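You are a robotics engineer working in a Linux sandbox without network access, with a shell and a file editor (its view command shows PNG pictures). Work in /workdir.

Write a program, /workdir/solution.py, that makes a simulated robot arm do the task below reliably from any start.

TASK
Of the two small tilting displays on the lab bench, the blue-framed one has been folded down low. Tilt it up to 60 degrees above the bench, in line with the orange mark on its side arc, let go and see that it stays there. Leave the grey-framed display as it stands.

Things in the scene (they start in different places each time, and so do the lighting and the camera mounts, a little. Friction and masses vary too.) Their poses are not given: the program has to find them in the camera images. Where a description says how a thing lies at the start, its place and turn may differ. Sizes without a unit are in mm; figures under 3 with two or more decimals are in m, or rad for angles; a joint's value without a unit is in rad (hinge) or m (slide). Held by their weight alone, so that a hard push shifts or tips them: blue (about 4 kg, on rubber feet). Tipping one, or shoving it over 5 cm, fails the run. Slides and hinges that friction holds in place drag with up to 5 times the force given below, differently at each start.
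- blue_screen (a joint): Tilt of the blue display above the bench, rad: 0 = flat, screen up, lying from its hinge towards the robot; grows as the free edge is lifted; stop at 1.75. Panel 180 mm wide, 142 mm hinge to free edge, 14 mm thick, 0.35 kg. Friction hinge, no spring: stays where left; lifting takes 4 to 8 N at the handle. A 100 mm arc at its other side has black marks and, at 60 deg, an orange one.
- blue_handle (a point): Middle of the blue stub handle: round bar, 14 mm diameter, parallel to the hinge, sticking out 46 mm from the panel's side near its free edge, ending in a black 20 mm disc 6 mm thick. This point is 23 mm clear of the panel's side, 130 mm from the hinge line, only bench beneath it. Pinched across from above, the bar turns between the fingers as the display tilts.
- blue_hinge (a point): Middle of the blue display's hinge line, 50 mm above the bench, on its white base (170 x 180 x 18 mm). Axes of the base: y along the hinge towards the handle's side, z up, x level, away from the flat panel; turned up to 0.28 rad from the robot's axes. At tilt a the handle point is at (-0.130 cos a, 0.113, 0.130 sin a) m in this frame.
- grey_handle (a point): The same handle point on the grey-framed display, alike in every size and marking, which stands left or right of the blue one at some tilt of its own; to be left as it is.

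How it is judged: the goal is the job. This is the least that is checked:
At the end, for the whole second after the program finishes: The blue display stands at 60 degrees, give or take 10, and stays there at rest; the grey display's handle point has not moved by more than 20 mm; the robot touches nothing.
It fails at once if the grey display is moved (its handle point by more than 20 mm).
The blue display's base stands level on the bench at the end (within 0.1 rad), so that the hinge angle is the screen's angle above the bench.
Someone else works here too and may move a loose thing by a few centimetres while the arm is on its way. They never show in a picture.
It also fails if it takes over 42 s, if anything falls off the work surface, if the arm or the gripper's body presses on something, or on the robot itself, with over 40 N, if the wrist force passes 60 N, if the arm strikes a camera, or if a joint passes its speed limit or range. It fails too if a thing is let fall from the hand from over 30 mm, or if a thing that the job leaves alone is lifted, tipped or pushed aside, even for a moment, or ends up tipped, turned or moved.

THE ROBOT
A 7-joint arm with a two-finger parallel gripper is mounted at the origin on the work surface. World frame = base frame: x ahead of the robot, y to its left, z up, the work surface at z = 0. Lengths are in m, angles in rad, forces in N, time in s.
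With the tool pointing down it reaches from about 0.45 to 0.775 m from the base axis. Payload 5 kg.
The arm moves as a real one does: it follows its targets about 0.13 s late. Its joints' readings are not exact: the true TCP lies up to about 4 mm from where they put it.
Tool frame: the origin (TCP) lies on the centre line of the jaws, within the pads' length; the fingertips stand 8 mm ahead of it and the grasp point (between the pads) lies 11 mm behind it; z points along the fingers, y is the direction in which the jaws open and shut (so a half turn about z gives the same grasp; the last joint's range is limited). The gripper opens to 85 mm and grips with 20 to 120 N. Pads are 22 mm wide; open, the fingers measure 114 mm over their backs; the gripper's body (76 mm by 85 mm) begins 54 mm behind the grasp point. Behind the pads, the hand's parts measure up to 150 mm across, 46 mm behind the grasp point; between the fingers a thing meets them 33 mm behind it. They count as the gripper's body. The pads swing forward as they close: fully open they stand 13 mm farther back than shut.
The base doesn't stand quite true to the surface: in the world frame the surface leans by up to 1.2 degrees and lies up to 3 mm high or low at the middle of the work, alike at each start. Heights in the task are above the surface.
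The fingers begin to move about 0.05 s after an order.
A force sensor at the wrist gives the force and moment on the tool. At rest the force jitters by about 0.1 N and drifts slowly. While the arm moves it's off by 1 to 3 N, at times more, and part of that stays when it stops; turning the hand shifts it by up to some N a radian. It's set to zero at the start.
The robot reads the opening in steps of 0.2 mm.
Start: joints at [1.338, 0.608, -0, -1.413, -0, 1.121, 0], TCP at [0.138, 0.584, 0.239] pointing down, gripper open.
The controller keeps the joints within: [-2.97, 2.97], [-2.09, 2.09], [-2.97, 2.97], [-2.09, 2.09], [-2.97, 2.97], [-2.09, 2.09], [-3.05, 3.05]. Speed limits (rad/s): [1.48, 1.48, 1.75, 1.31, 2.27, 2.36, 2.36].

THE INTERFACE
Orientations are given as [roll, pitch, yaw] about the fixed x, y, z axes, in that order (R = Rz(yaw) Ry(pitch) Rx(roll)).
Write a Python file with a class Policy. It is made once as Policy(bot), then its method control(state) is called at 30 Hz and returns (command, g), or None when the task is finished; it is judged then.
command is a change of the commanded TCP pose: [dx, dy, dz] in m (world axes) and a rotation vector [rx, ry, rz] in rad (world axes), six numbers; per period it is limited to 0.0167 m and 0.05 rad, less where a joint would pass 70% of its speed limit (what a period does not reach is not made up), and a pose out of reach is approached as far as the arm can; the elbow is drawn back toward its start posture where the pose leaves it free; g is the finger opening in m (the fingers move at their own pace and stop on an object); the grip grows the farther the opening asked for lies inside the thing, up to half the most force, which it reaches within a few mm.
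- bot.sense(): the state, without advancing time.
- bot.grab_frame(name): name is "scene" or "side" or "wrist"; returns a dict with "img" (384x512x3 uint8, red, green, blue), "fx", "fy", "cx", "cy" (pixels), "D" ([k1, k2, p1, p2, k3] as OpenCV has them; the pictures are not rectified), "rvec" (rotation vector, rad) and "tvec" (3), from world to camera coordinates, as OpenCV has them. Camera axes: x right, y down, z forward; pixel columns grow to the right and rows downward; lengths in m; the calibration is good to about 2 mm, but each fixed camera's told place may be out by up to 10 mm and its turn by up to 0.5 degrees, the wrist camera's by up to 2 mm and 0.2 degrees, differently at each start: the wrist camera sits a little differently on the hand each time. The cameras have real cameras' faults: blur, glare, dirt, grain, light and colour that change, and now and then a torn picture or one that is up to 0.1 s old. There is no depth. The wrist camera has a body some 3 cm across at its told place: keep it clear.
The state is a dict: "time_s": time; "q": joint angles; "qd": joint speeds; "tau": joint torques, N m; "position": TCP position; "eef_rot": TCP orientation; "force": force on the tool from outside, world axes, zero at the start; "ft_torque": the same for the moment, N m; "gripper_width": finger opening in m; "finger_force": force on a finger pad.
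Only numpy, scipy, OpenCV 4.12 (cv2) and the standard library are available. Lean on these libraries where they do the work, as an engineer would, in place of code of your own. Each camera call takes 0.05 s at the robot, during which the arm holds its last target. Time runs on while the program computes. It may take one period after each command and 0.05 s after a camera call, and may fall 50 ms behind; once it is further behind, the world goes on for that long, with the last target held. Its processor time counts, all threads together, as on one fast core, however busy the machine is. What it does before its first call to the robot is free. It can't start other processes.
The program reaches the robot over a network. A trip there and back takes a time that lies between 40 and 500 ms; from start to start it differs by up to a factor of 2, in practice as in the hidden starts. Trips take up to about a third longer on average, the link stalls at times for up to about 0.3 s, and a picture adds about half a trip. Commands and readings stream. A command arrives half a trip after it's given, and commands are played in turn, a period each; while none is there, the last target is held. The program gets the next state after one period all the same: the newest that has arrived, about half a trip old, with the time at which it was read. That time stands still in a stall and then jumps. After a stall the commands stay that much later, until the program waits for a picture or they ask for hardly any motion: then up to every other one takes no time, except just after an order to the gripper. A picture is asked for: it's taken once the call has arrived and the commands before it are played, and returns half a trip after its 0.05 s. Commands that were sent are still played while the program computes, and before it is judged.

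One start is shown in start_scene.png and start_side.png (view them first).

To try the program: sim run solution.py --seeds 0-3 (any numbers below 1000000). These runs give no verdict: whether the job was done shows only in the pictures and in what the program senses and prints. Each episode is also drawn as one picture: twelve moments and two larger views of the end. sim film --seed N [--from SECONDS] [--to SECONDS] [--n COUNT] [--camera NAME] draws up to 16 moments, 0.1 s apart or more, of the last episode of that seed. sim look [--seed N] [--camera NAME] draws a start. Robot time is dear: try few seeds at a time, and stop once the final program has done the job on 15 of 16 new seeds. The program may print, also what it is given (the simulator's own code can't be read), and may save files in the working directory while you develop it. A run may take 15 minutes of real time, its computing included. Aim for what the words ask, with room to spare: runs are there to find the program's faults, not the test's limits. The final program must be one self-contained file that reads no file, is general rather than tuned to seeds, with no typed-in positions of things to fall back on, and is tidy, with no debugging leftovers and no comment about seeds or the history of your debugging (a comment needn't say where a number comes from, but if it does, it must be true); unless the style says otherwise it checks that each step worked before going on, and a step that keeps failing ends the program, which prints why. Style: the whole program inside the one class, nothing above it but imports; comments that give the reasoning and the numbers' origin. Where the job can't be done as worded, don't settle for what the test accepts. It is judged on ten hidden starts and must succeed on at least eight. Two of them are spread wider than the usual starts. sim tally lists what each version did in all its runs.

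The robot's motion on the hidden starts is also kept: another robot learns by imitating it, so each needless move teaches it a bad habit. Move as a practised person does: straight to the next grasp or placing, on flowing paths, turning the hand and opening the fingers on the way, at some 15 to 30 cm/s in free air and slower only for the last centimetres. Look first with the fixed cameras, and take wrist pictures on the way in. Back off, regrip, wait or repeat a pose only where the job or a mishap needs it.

View /workdir/start_scene.png

View /workdir/start_side.png

```bash
cd /workdir; ls -la; sim --help; sim run --help; sim look --help; sim film --help; nproc; python3 -V
```

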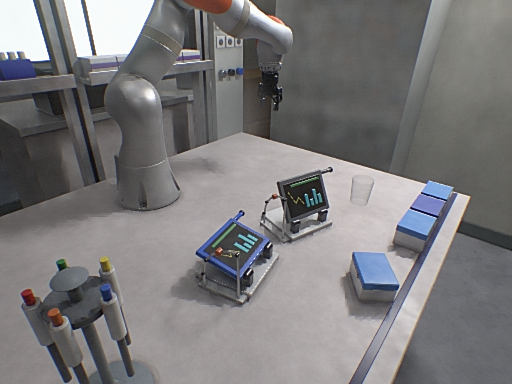

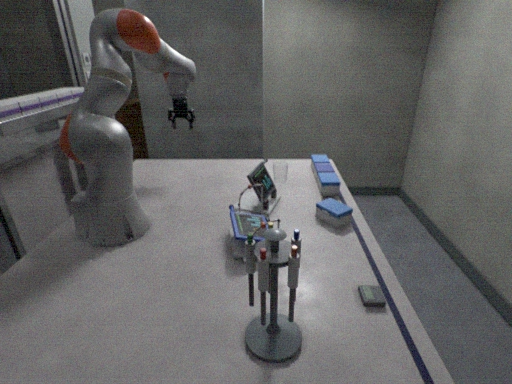

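```text
total 640
drwxr-xr-x  3 agent agent   4096 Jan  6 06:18 .
drwxr-xr-x 23 root  root    4096 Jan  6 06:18 ..
drwxr-xr-x  2 agent agent   4096 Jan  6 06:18 pics
-rw-r--r--  1 agent agent 271250 Jan  1  1970 start_scene.png
-rw-r--r--  1 agent agent 367676 Jan  1  1970 start_side.png
usage: sim [-h] {run,look,film,tally} ...

positional arguments:
  {run,look,film,tally}

options:
  -h, --help            show this help message and exit
usage: sim run [-h] [--seeds SEEDS] [--film] program

positional arguments:
  program

options:
  -h, --help     show this help message and exit
  --seeds SEEDS
  --film
usage: sim look [-h] [--seed SEED] [--camera CAMERA]

options:
  -h, --help       show this help message and exit
  --seed SEED
  --camera CAMERA
usage: sim film [-h] [--seed SEED] [--from START] [--to STOP] [--n N]
                [--camera CAMERA]

options:
  -h, --help       show this help message and exit
  --seed SEED
  --from START
  --to STOP
  --n N
  --camera CAMERA
4
Python 3.13.15
```

```bash
cd /workdir; mkdir -p data; cat > probe.py <<'E'
import numpy as np, pickle, time, os
class Policy:
    def __init__(s,bot):
        s.bot=bot; s.n=0
        st=bot.sense(); print(st)
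        d={'st':st}
        for c in ('scene','side','wrist'):
            d[c]=[bot.grab_frame(c) for _ in range(2)]
            print(c,{k:v for k,v in d[c][0].items() if k!='img'}, bot.sense()['time_s'])
        pickle.dump(d,open('/workdir/data/p_%d.pkl'%(time.time()*1000),'wb'))
    def control(s,st):
        return None
E
time sim run probe.py --seeds 0-1; sim look --seed 2;  ls pics data
```

```text
seed 0: ran (2.31 s)
  peaks (forces smoothed over 0.04 s; joint_speed as a share of its limit): {'wrist_N': 0.02, 'joint_speed': 0.0}
  printed:
    {'time_s': 0.0, 'q': array([ 1.33797203e+00,  6.07784591e-01,  5.35673173e-05, -1.41318891e+00,
           -1.62828247e-07,  1.12052684e+00,  5.27956430e-05]), 'qd': array([-0.00204271, -0.00105007, -0.00135302, -0.00018564,  0.00072183,
            0.00296002,  0.00037577]), 'tau': array([ 1.07994187e-01, -5.89713624e+01, -5.25237465e-01,  2.36299393e+01,
           -6.40898213e-01,  5.81929275e-02,  1.65809800e-02]), 'position': array([0.13841039, 0.58383368, 0.23933434]), 'eef_rot': array([-3.14156221e+00, -9.23210342e-05,  1.33796328e+00]), 'force': array([0., 0., 0.]), 'ft_torque': array([-0.00383758, -0.00248229, -0.00577232]), 'finger_force': 0.0, 'gripper_width': 0.08549}
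    scene {'fx': 310.856, 'fy': 310.81600000000003, 'cx': 251.748, 'cy': 195.22, 'D': array([-0.04981,  0.05189, -0.00034,  0.00079, -0.01515]), 'rvec': array([ 2.04284039,  0.70050032, -0.35865419]), 'tvec': array([-0.4290441 , -0.03794129,  1.20851403])} 0.2667
    side {'fx': 314.88800000000003, 'fy': 314.472, 'cx': 253.708, 'cy': 192.716, 'D': array([-0.04968,  0.05976, -0.0006 ,  0.00123, -0.02101]), 'rvec': array([ 1.97481172,  0.05893006, -0.01850524]), 'tvec': array([-0.53094996,  0.12651684,  1.20709215])} 0.6083
    wrist {'fx': 393.92, 'fy': 393.92, 'cx': 254.78000000000003, 'cy': 160.3, 'D': array([ 0.16, -0.22,  0.  ,  0.  ,  0.  ]), 'rvec': array([-2.81766424,  0.33036918,  0.05083959]), 'tvec': array([0.0045076 , 0.53243608, 0.56185588])} 0.9667
seed 1: ran (2.28 s)
  peaks (forces smoothed over 0.04 s; joint_speed as a share of its limit): {'wrist_N': 0.02, 'joint_speed': 0.0}
  printed:
    {'time_s': 0.0, 'q': array([ 1.33800594e+00,  6.07815664e-01,  6.28268775e-06, -1.41322265e+00,
            9.41513927e-06,  1.12061652e+00, -1.42216168e-05]), 'qd': array([-0.00176729, -0.00035059,  0.00224044,  0.00144377,  0.00095826,
            0.00153035,  0.00091537]), 'tau': array([ 1.10416094e-01, -5.89533411e+01, -5.16573975e-01,  2.36513917e+01,
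           -6.24845078e-01,  6.51143646e-02,  1.62988151e-02]), 'position': array([0.13840346, 0.58378846, 0.23930354]), 'eef_rot': array([-3.14158059e+00,  6.21830933e-05,  1.33802122e+00]), 'force': array([0., 0., 0.]), 'ft_torque': array([ 0.00569619, -0.01303261,  0.00385583]), 'finger_force': 0.0, 'gripper_width': 0.08549}
    scene {'fx': 310.856, 'fy': 310.81600000000003, 'cx': 251.748, 'cy': 195.22, 'D': array([-0.04981,  0.05189, -0.00034,  0.00079, -0.01515]), 'rvec': array([ 2.00094762,  0.67583776, -0.35509924]), 'tvec': array([-0.43976215, -0.02860217,  1.19680734])} 0.275
    side {'fx': 314.88800000000003, 'fy': 314.472, 'cx': 253.708, 'cy': 192.716, 'D': array([-0.04968,  0.05976, -0.0006 ,  0.00123, -0.02101]), 'rvec': array([ 1.99265247,  0.02222143, -0.04151341]), 'tvec': array([-0.52687823,  0.14506829,  1.20263981])} 0.625
    wrist {'fx': 393.92, 'fy': 393.92, 'cx': 254.78000000000003, 'cy': 160.3, 'D': array([ 0.16, -0.22,  0.  ,  0.  ,  0.  ]), 'rvec': array([-2.81766436,  0.3303694 ,  0.05083939]), 'tvec': array([0.00450501, 0.53243582, 0.56185627])} 0.9417
2 run
picture: /workdir/pics/look_1.png
data:
p_1799216335917.pkl
p_1799216337423.pkl

pics:
look_1.png

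real	0m13.389s
user	0m0.082s
sys	0m0.024s
```

```bash
cd /workdir; sim run probe.py --seeds 2-15 | grep -E "^seed|wrist \{" | sed 's/{.*}//' ; python3 -c "
import pickle,glob,cv2,numpy as np
fs=sorted(glob.glob('data/p_*.pkl'))
D=[pickle.load(open(f,'rb')) for f in fs]
for c in ('scene','side','wrist'):
  ims=[d[c][0]['img'][:,:,::-1] for d in D]
  cv2.imwrite('pics/all_%s.png'%c,np.vstack([np.hstack(ims[i:i+4]) for i in range(0,16,4)]))
from scipy.spatial.transform import Rotation as R
for d in D[:3]:
  for c in ('scene','side','wrist'):
    f=d[c][0];Rm=R.from_rotvec(f['rvec']).as_matrix();p=-Rm.T@f['tvec'];print(c,p)
  Rt=R.from_euler('xyz',d['st']['eef_rot']).as_matrix()
  print(Rt.T@(p-d['st']['position']),Rt.T@Rm.T)
"; ls pics
```

View /workdir/pics/all_scene.png

View /workdir/pics/all_side.png

```text
seed 2: ran (2.58 s)
    wrist  1.225
seed 3: ran (2.36 s)
    wrist  1.0167
seed 4: ran (2.09 s)
    wrist  0.7583
seed 5: ran (2.4 s)
    wrist  1.0667
seed 6: ran (2.27 s)
    wrist  0.925
seed 7: ran (2.2 s)
    wrist  0.8667
seed 8: ran (2.15 s)
    wrist  0.8167
seed 9: ran (2.15 s)
    wrist  0.825
seed 10: ran (2.07 s)
    wrist  0.75
seed 11: ran (2.38 s)
    wrist  1.0417
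seed 12: ran (2.11 s)
    wrist  0.7833
seed 13: ran (2.3 s)
    wrist  0.9667
seed 14: ran (2.26 s)
    wrist  0.9167
seed 15: ran (2.41 s)
    wrist  1.0667
scene [ 0.96124161 -0.57501403  0.62561807]
side [ 0.57490117 -1.03211139  0.5993501 ]
wrist [0.15218233 0.65974784 0.37518509]
[ 0.07705596 -0.00411987 -0.13584351] [[-5.83826176e-04 -9.53440142e-01 -3.01581754e-01]
 [ 9.99999821e-01 -5.96958856e-04 -4.86154547e-05]
 [-1.33679973e-04 -3.01581729e-01  9.53440320e-01]]
scene [ 0.966058   -0.59442205  0.58305319]
side [ 0.57447571 -1.01849529  0.61451851]
wrist [0.15218483 0.65974705 0.37518564]
[ 0.07708061 -0.00411398 -0.13588685] [[-6.41902663e-04 -9.53486736e-01 -3.01434293e-01]
 [ 9.99999787e-01 -6.46815826e-04 -8.35081340e-05]
 [-1.15348573e-04 -3.01434283e-01  9.53486948e-01]]
scene [ 0.97939264 -0.5652778   0.60773511]
side [ 0.57170037 -1.01254467  0.63708597]
wrist [0.15218817 0.65974682 0.37518641]
[ 0.07707551 -0.00407352 -0.13587721] [[-6.98720322e-04 -9.53486014e-01 -3.01436448e-01]
 [ 9.99999751e-01 -6.94713739e-04 -1.20490782e-04]
 [-9.45257663e-05 -3.01436457e-01  9.53486263e-01]]
all_scene.png
all_side.png
all_wrist.png
look_1.png
```

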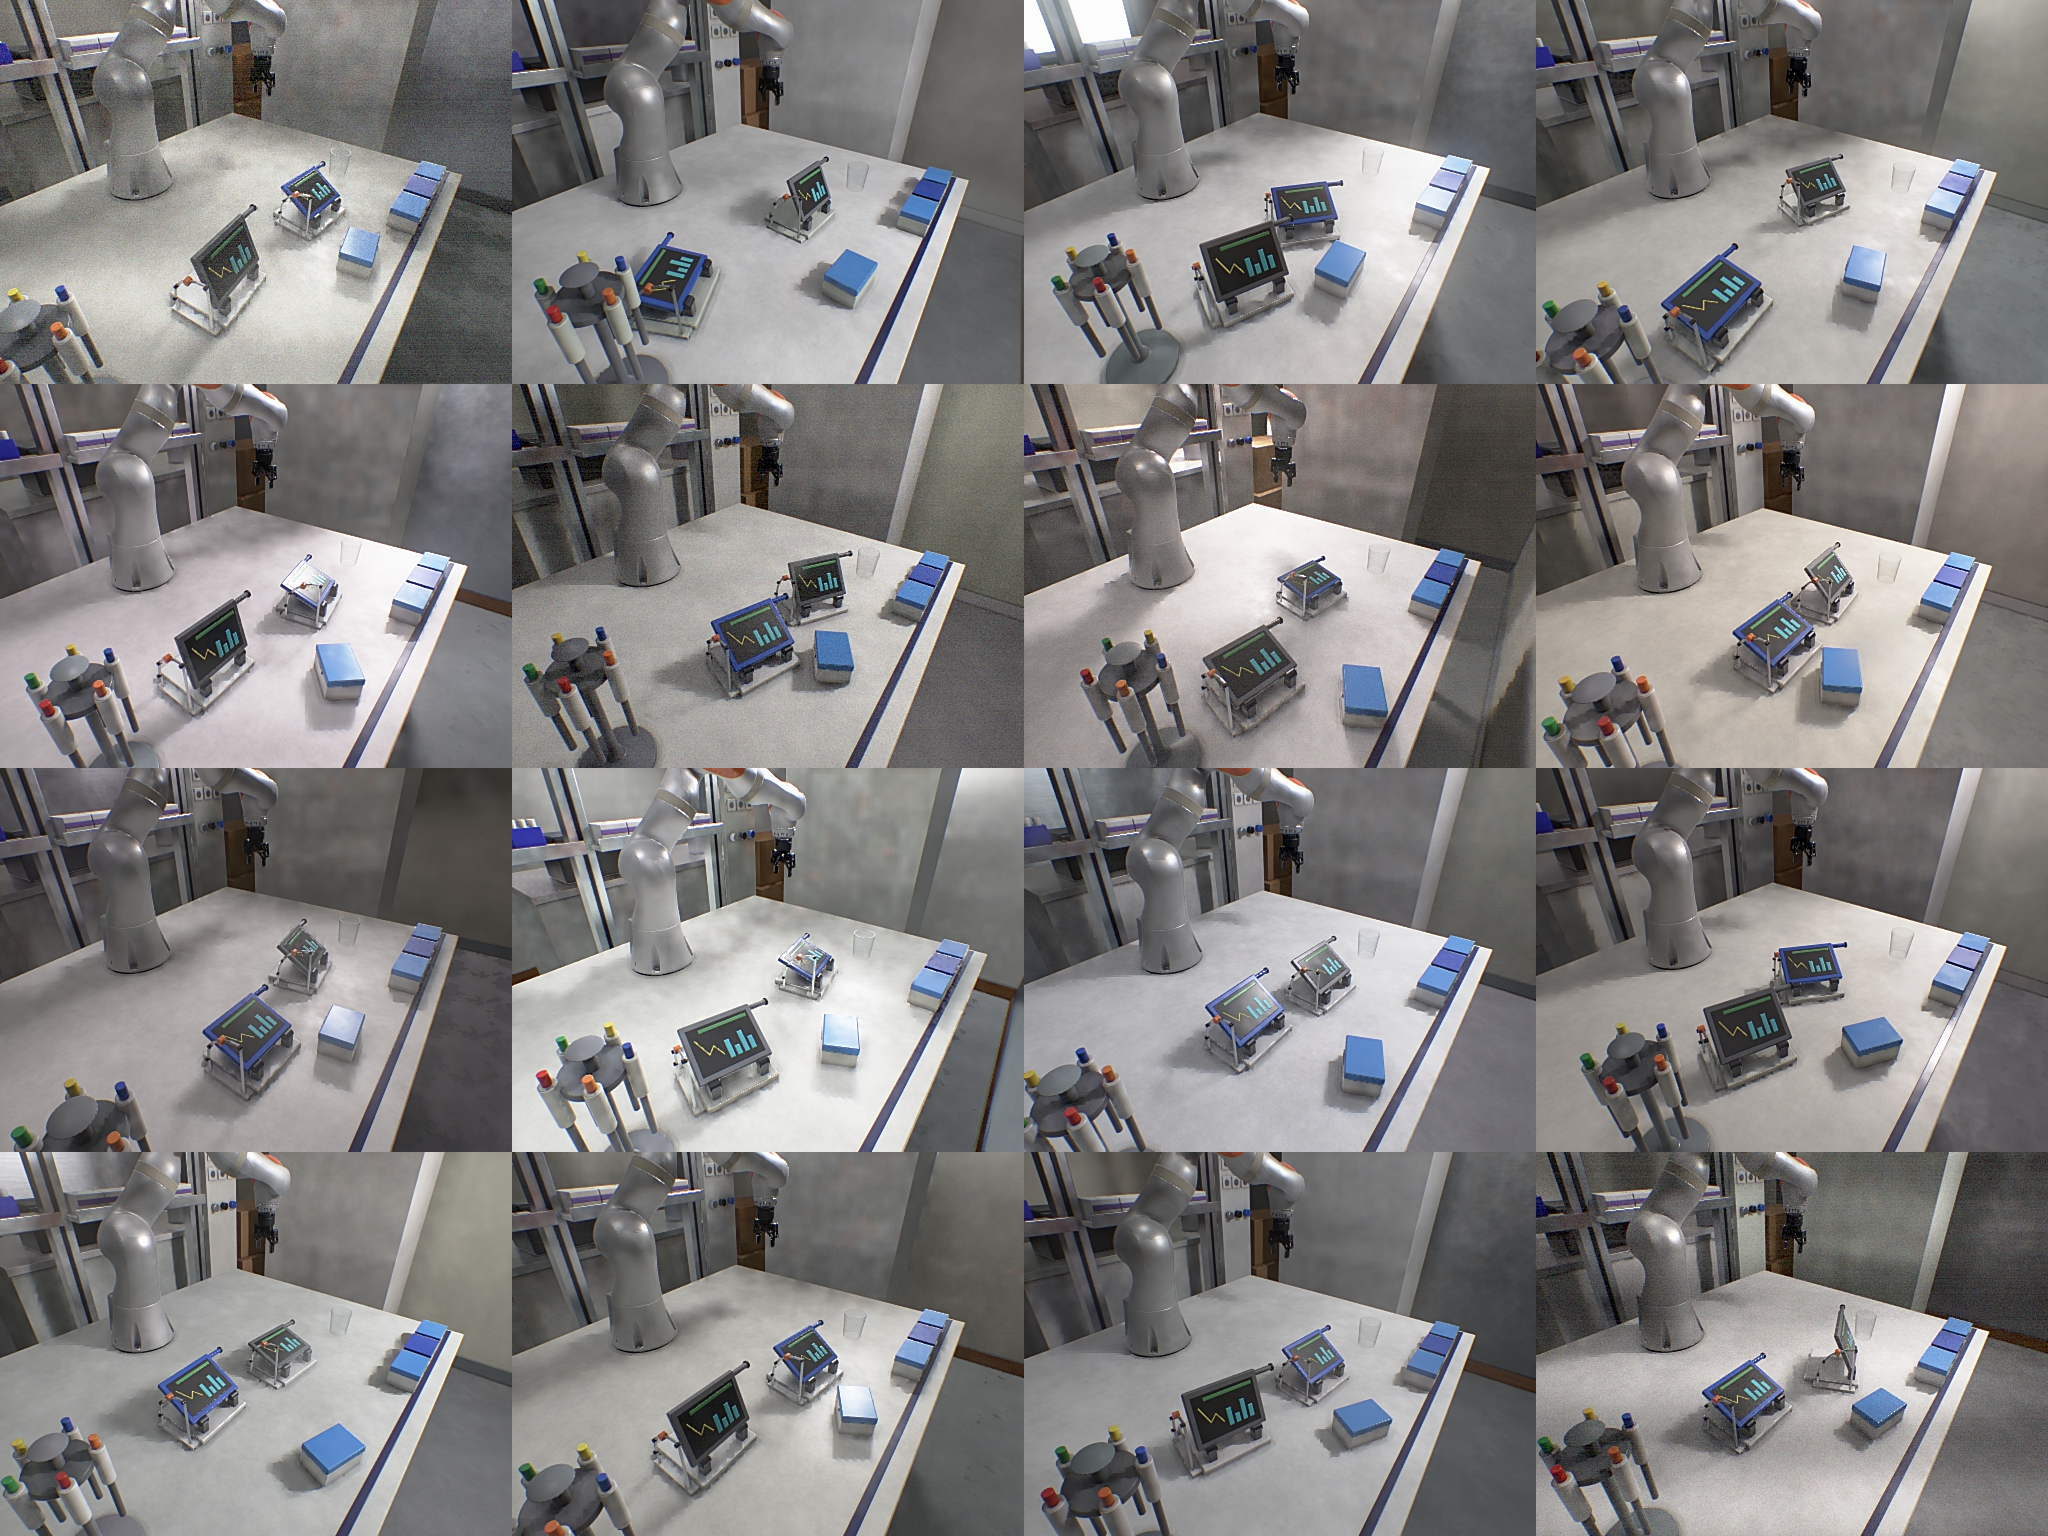

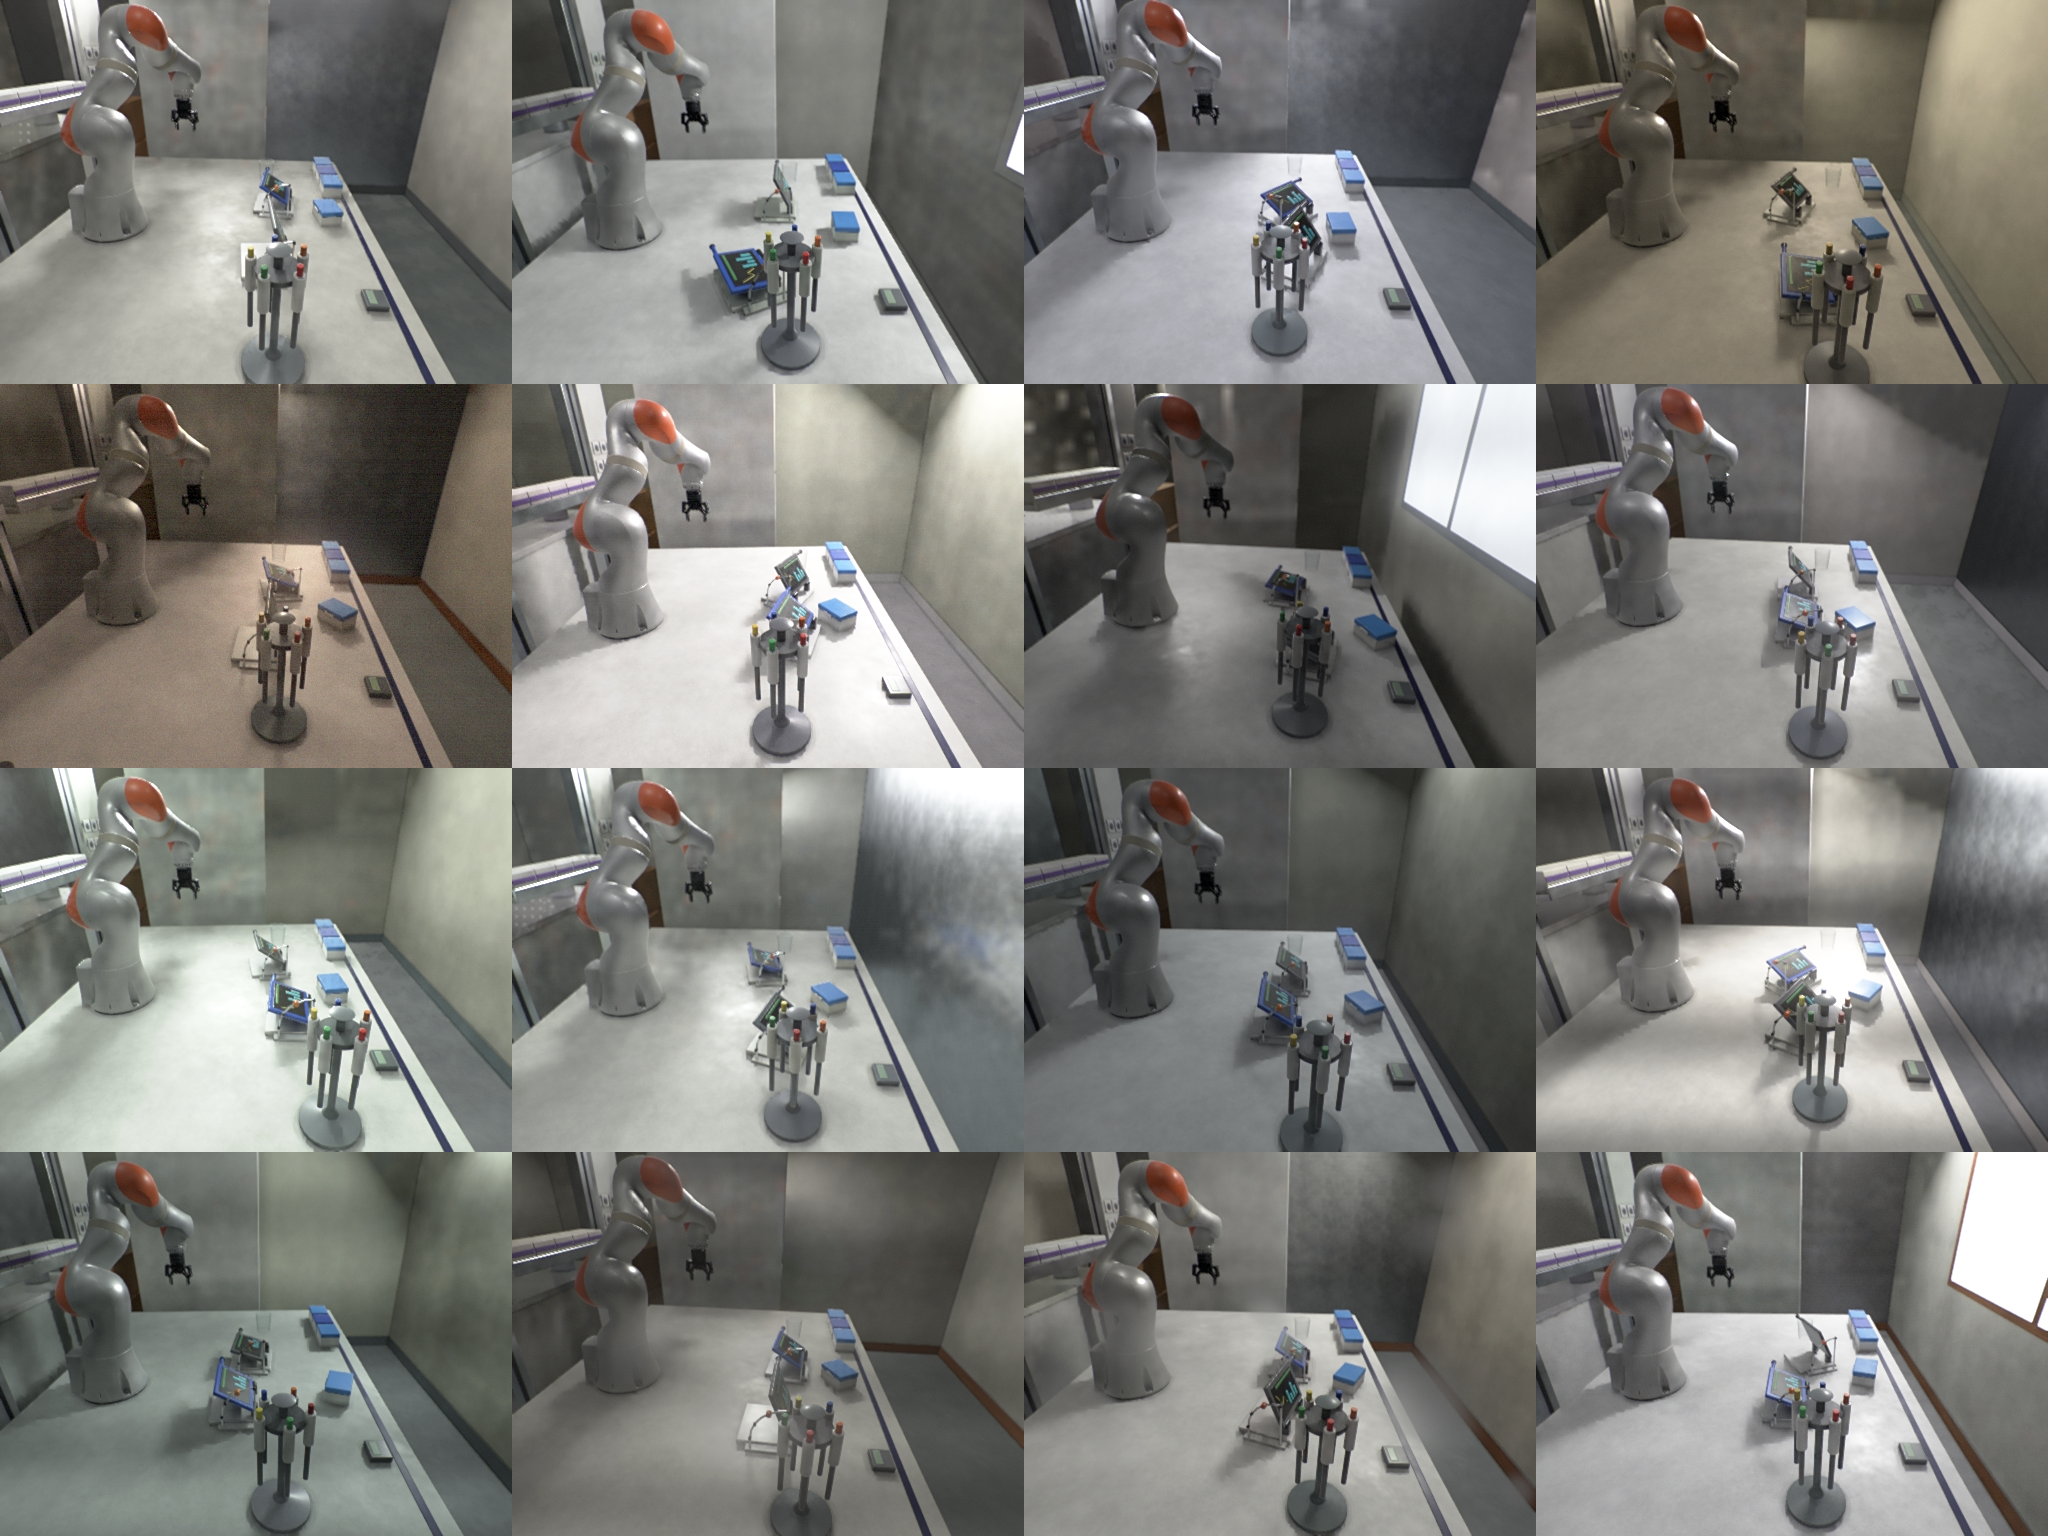

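```bash
cd /workdir; cat > probe2.py <<'E'
import numpy as np, pickle, time
from scipy.spatial.transform import Rotation as R
class Policy:
    def __init__(s,bot):
        s.bot=bot; s.g=s.run()
    def run(s):
        st=s.bot.sense(); p=st['position'].copy(); r=R.from_euler('xyz',st['eef_rot'])
        out={'scene':[s.bot.grab_frame('scene')],'side':[s.bot.grab_frame('side')],'wrist':[],'st':[]}
        for tp,yaw in [((.52,.42,.28),1.57),((.55,.3,.26),1.57),((.62,.2,.26),1.57),((.55,.1,.26),1.57),((.55,0,.26),1.57),((.62,-.1,.26),1.57),((.66,-.15,.26),0.),((.66,.2,.26),0.)]:
            tr=R.from_euler('xyz',[np.pi,0,yaw]); d=np.array(tp)-p; w=(tr*r.inv()).as_rotvec()
            n=int(max(np.linalg.norm(d)/.005,np.linalg.norm(w)/.025,15))
            u=np.linspace(0,1,n+1); u=u*u*(3-2*u)
            for k in np.diff(u): yield np.r_[d*k,w*k],.085
            for k in range(12): yield np.zeros(6),.085
            p=np.array(tp); r=tr
            out['wrist'].append(s.bot.grab_frame('wrist')); st=s.bot.sense(); out['st'].append(st)
            print(st['time_s'],st['position'],st['eef_rot'],st['force'])
        pickle.dump(out,open('/workdir/data/w_%d.pkl'%(time.time()*1000),'wb'))
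    def control(s,st):
        return next(s.g,None)
E
sim run probe2.py --seeds 4-5; python3 -c "
import pickle,glob,cv2,numpy as np
D=[pickle.load(open(f,'rb')) for f in sorted(glob.glob('data/w_*.pkl'))]
ims=[f['img'][:,:,::-1] for d in D for f in d['wrist']]
cv2.imwrite('pics/w.png',np.vstack([np.hstack(ims[i:i+4]) for i in range(0,16,4)]))"
```

View /workdir/pics/w.png

```text
seed 4: ran (17.12 s)
  peaks (forces smoothed over 0.04 s; joint_speed as a share of its limit): {'wrist_N': 2.99, 'joint_speed': 0.48}
  printed:
    3.5333 [0.52001234 0.41996776 0.27997384] [3.14156685e+00 9.59666760e-05 1.56989596e+00] [0.20691947 0.10169075 0.09846391]
    5.0833 [0.55003069 0.29998167 0.25999034] [3.14154971e+00 1.62274201e-05 1.56992217e+00] [ 0.23580763  0.15939552 -0.02880459]
    6.4333 [0.62006612 0.19994538 0.26003858] [ 3.14146881e+00 -1.91614830e-05  1.56982574e+00] [ 0.14645693 -0.14281741  0.00532358]
    7.7667 [0.55001613 0.09995795 0.25997348] [-3.14157044e+00  4.66286735e-05  1.56989319e+00] [ 0.18559125  0.06775463 -0.11000711]
    8.975 [5.50021733e-01 7.18439490e-06 2.59995406e-01] [3.14155454e+00 1.46853734e-05 1.56991908e+00] [ 0.1613566  -0.12639933  0.01009393]
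    10.3167 [ 0.62001511 -0.10003335  0.26003097] [ 3.14152666e+00 -1.19381020e-05  1.56983518e+00] [ 0.04880365  0.13840902 -0.03633147]
    12.925 [ 0.66001992 -0.15005269  0.25999739] [ 3.14157192e+00 -2.03457704e-05 -9.70689965e-05] [-0.07546777  0.96019783  0.11039015]
    15.8 [0.66003199 0.19997729 0.26000208] [ 3.14156364e+00 -1.19027811e-05 -6.66108289e-05] [0.11833042 0.68270388 0.11187587]
seed 5: ran (17.59 s)
  peaks (forces smoothed over 0.04 s; joint_speed as a share of its limit): {'wrist_N': 2.06, 'joint_speed': 0.47}
  printed:
    3.8 [0.51999972 0.4200034  0.27998705] [-3.14156966e+00  2.77676172e-05  1.56992871e+00] [-0.15003916 -0.12883531 -0.12788378]
    5.1917 [0.55002921 0.29999603 0.26001417] [ 3.14157880e+00 -1.28026690e-05  1.56987659e+00] [-0.14838019  0.14397138  0.04475025]
    6.55 [0.62005037 0.19997626 0.26003256] [ 3.14151294e+00 -1.25701467e-05  1.56982728e+00] [-0.12921357  0.04379089 -0.01974949]
    7.9083 [0.55001635 0.09997908 0.25998672] [-3.14157979e+00  4.78615573e-05  1.56991663e+00] [-0.00578698 -0.09452956 -0.07305007]
    9.1417 [5.50009175e-01 8.49138432e-06 2.59991039e-01] [-3.14157261e+00  2.26998212e-05  1.56995412e+00] [-0.03457722 -0.08034001  0.02731759]
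    10.6083 [ 0.62003101 -0.09998029  0.2599978 ] [ 3.14158886e+00 -4.57675557e-05  1.56988311e+00] [-0.08619803  0.06113666 -0.10950009]
    13.275 [ 0.66004541 -0.14999802  0.26004988] [ 3.14154418e+00 -8.47245135e-05 -3.56491867e-05] [ 0.67450705 -0.24199664 -0.05714807]
    16.2583 [0.66003119 0.19998352 0.26000371] [ 3.14158378e+00 -1.16975774e-06 -7.90213042e-05] [ 0.60722942 -0.50454134 -0.06261923]
seed 4 drawn, picture: /workdir/pics/film_18_4.png
seed 5 drawn, picture: /workdir/pics/film_18_5.png
2 run
```

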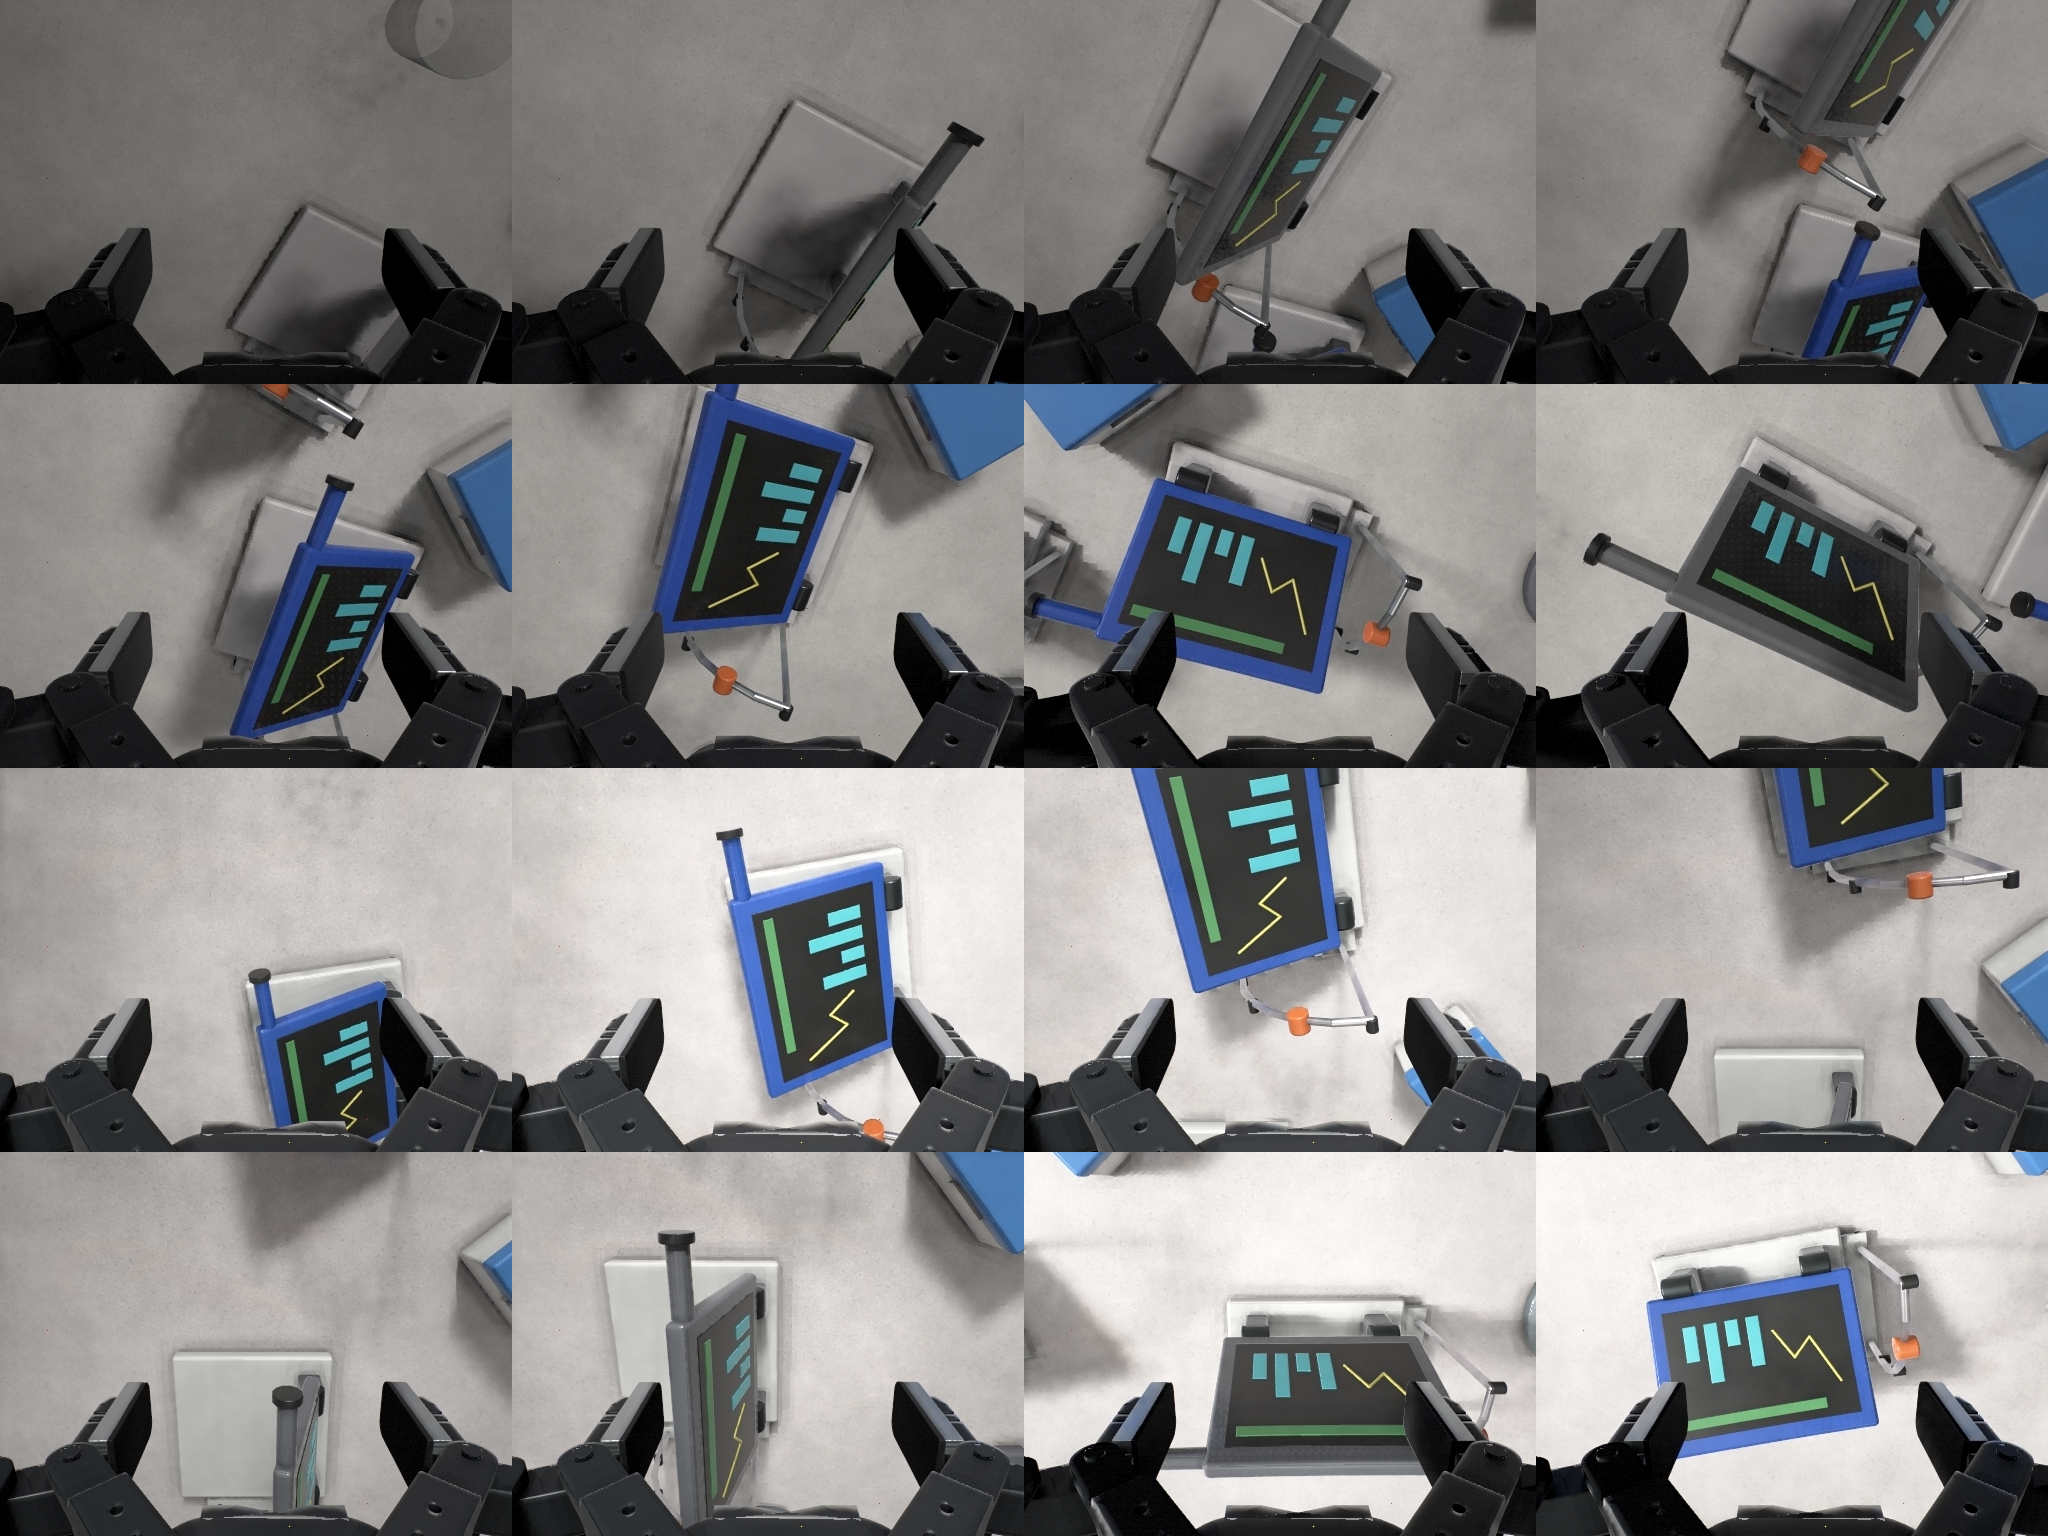

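```bash
cd /workdir; cat > common.py <<'E'
import pickle,glob,cv2,numpy as np
from scipy.spatial.transform import Rotation as R
W=[pickle.load(open(f,'rb')) for f in sorted(glob.glob('/workdir/data/w_*.pkl'))]
P=[pickle.load(open(f,'rb')) for f in sorted(glob.glob('/workdir/data/p_*.pkl'))]
def K(f): return np.array([[f['fx'],0,f['cx']],[0,f['fy'],f['cy']],[0,0,1]])
def proj(f,X): return cv2.projectPoints(np.asarray(X,float).reshape(-1,3),f['rvec'],f['tvec'],K(f),f['D'])[0].reshape(-1,2)
E
python3 -c "
from common import *
ims=[W[1]['wrist'][1],W[1]['wrist'][7],W[0]['wrist'][4],W[0]['wrist'][6]]
ims=[cv2.resize(f['img'][:,:,::-1],None,fx=2,fy=2,interpolation=cv2.INTER_CUBIC) for f in ims]
cv2.imwrite('pics/z.png',np.vstack([np.hstack(ims[:2]),np.hstack(ims[2:])]))"
```

View /workdir/pics/z.png

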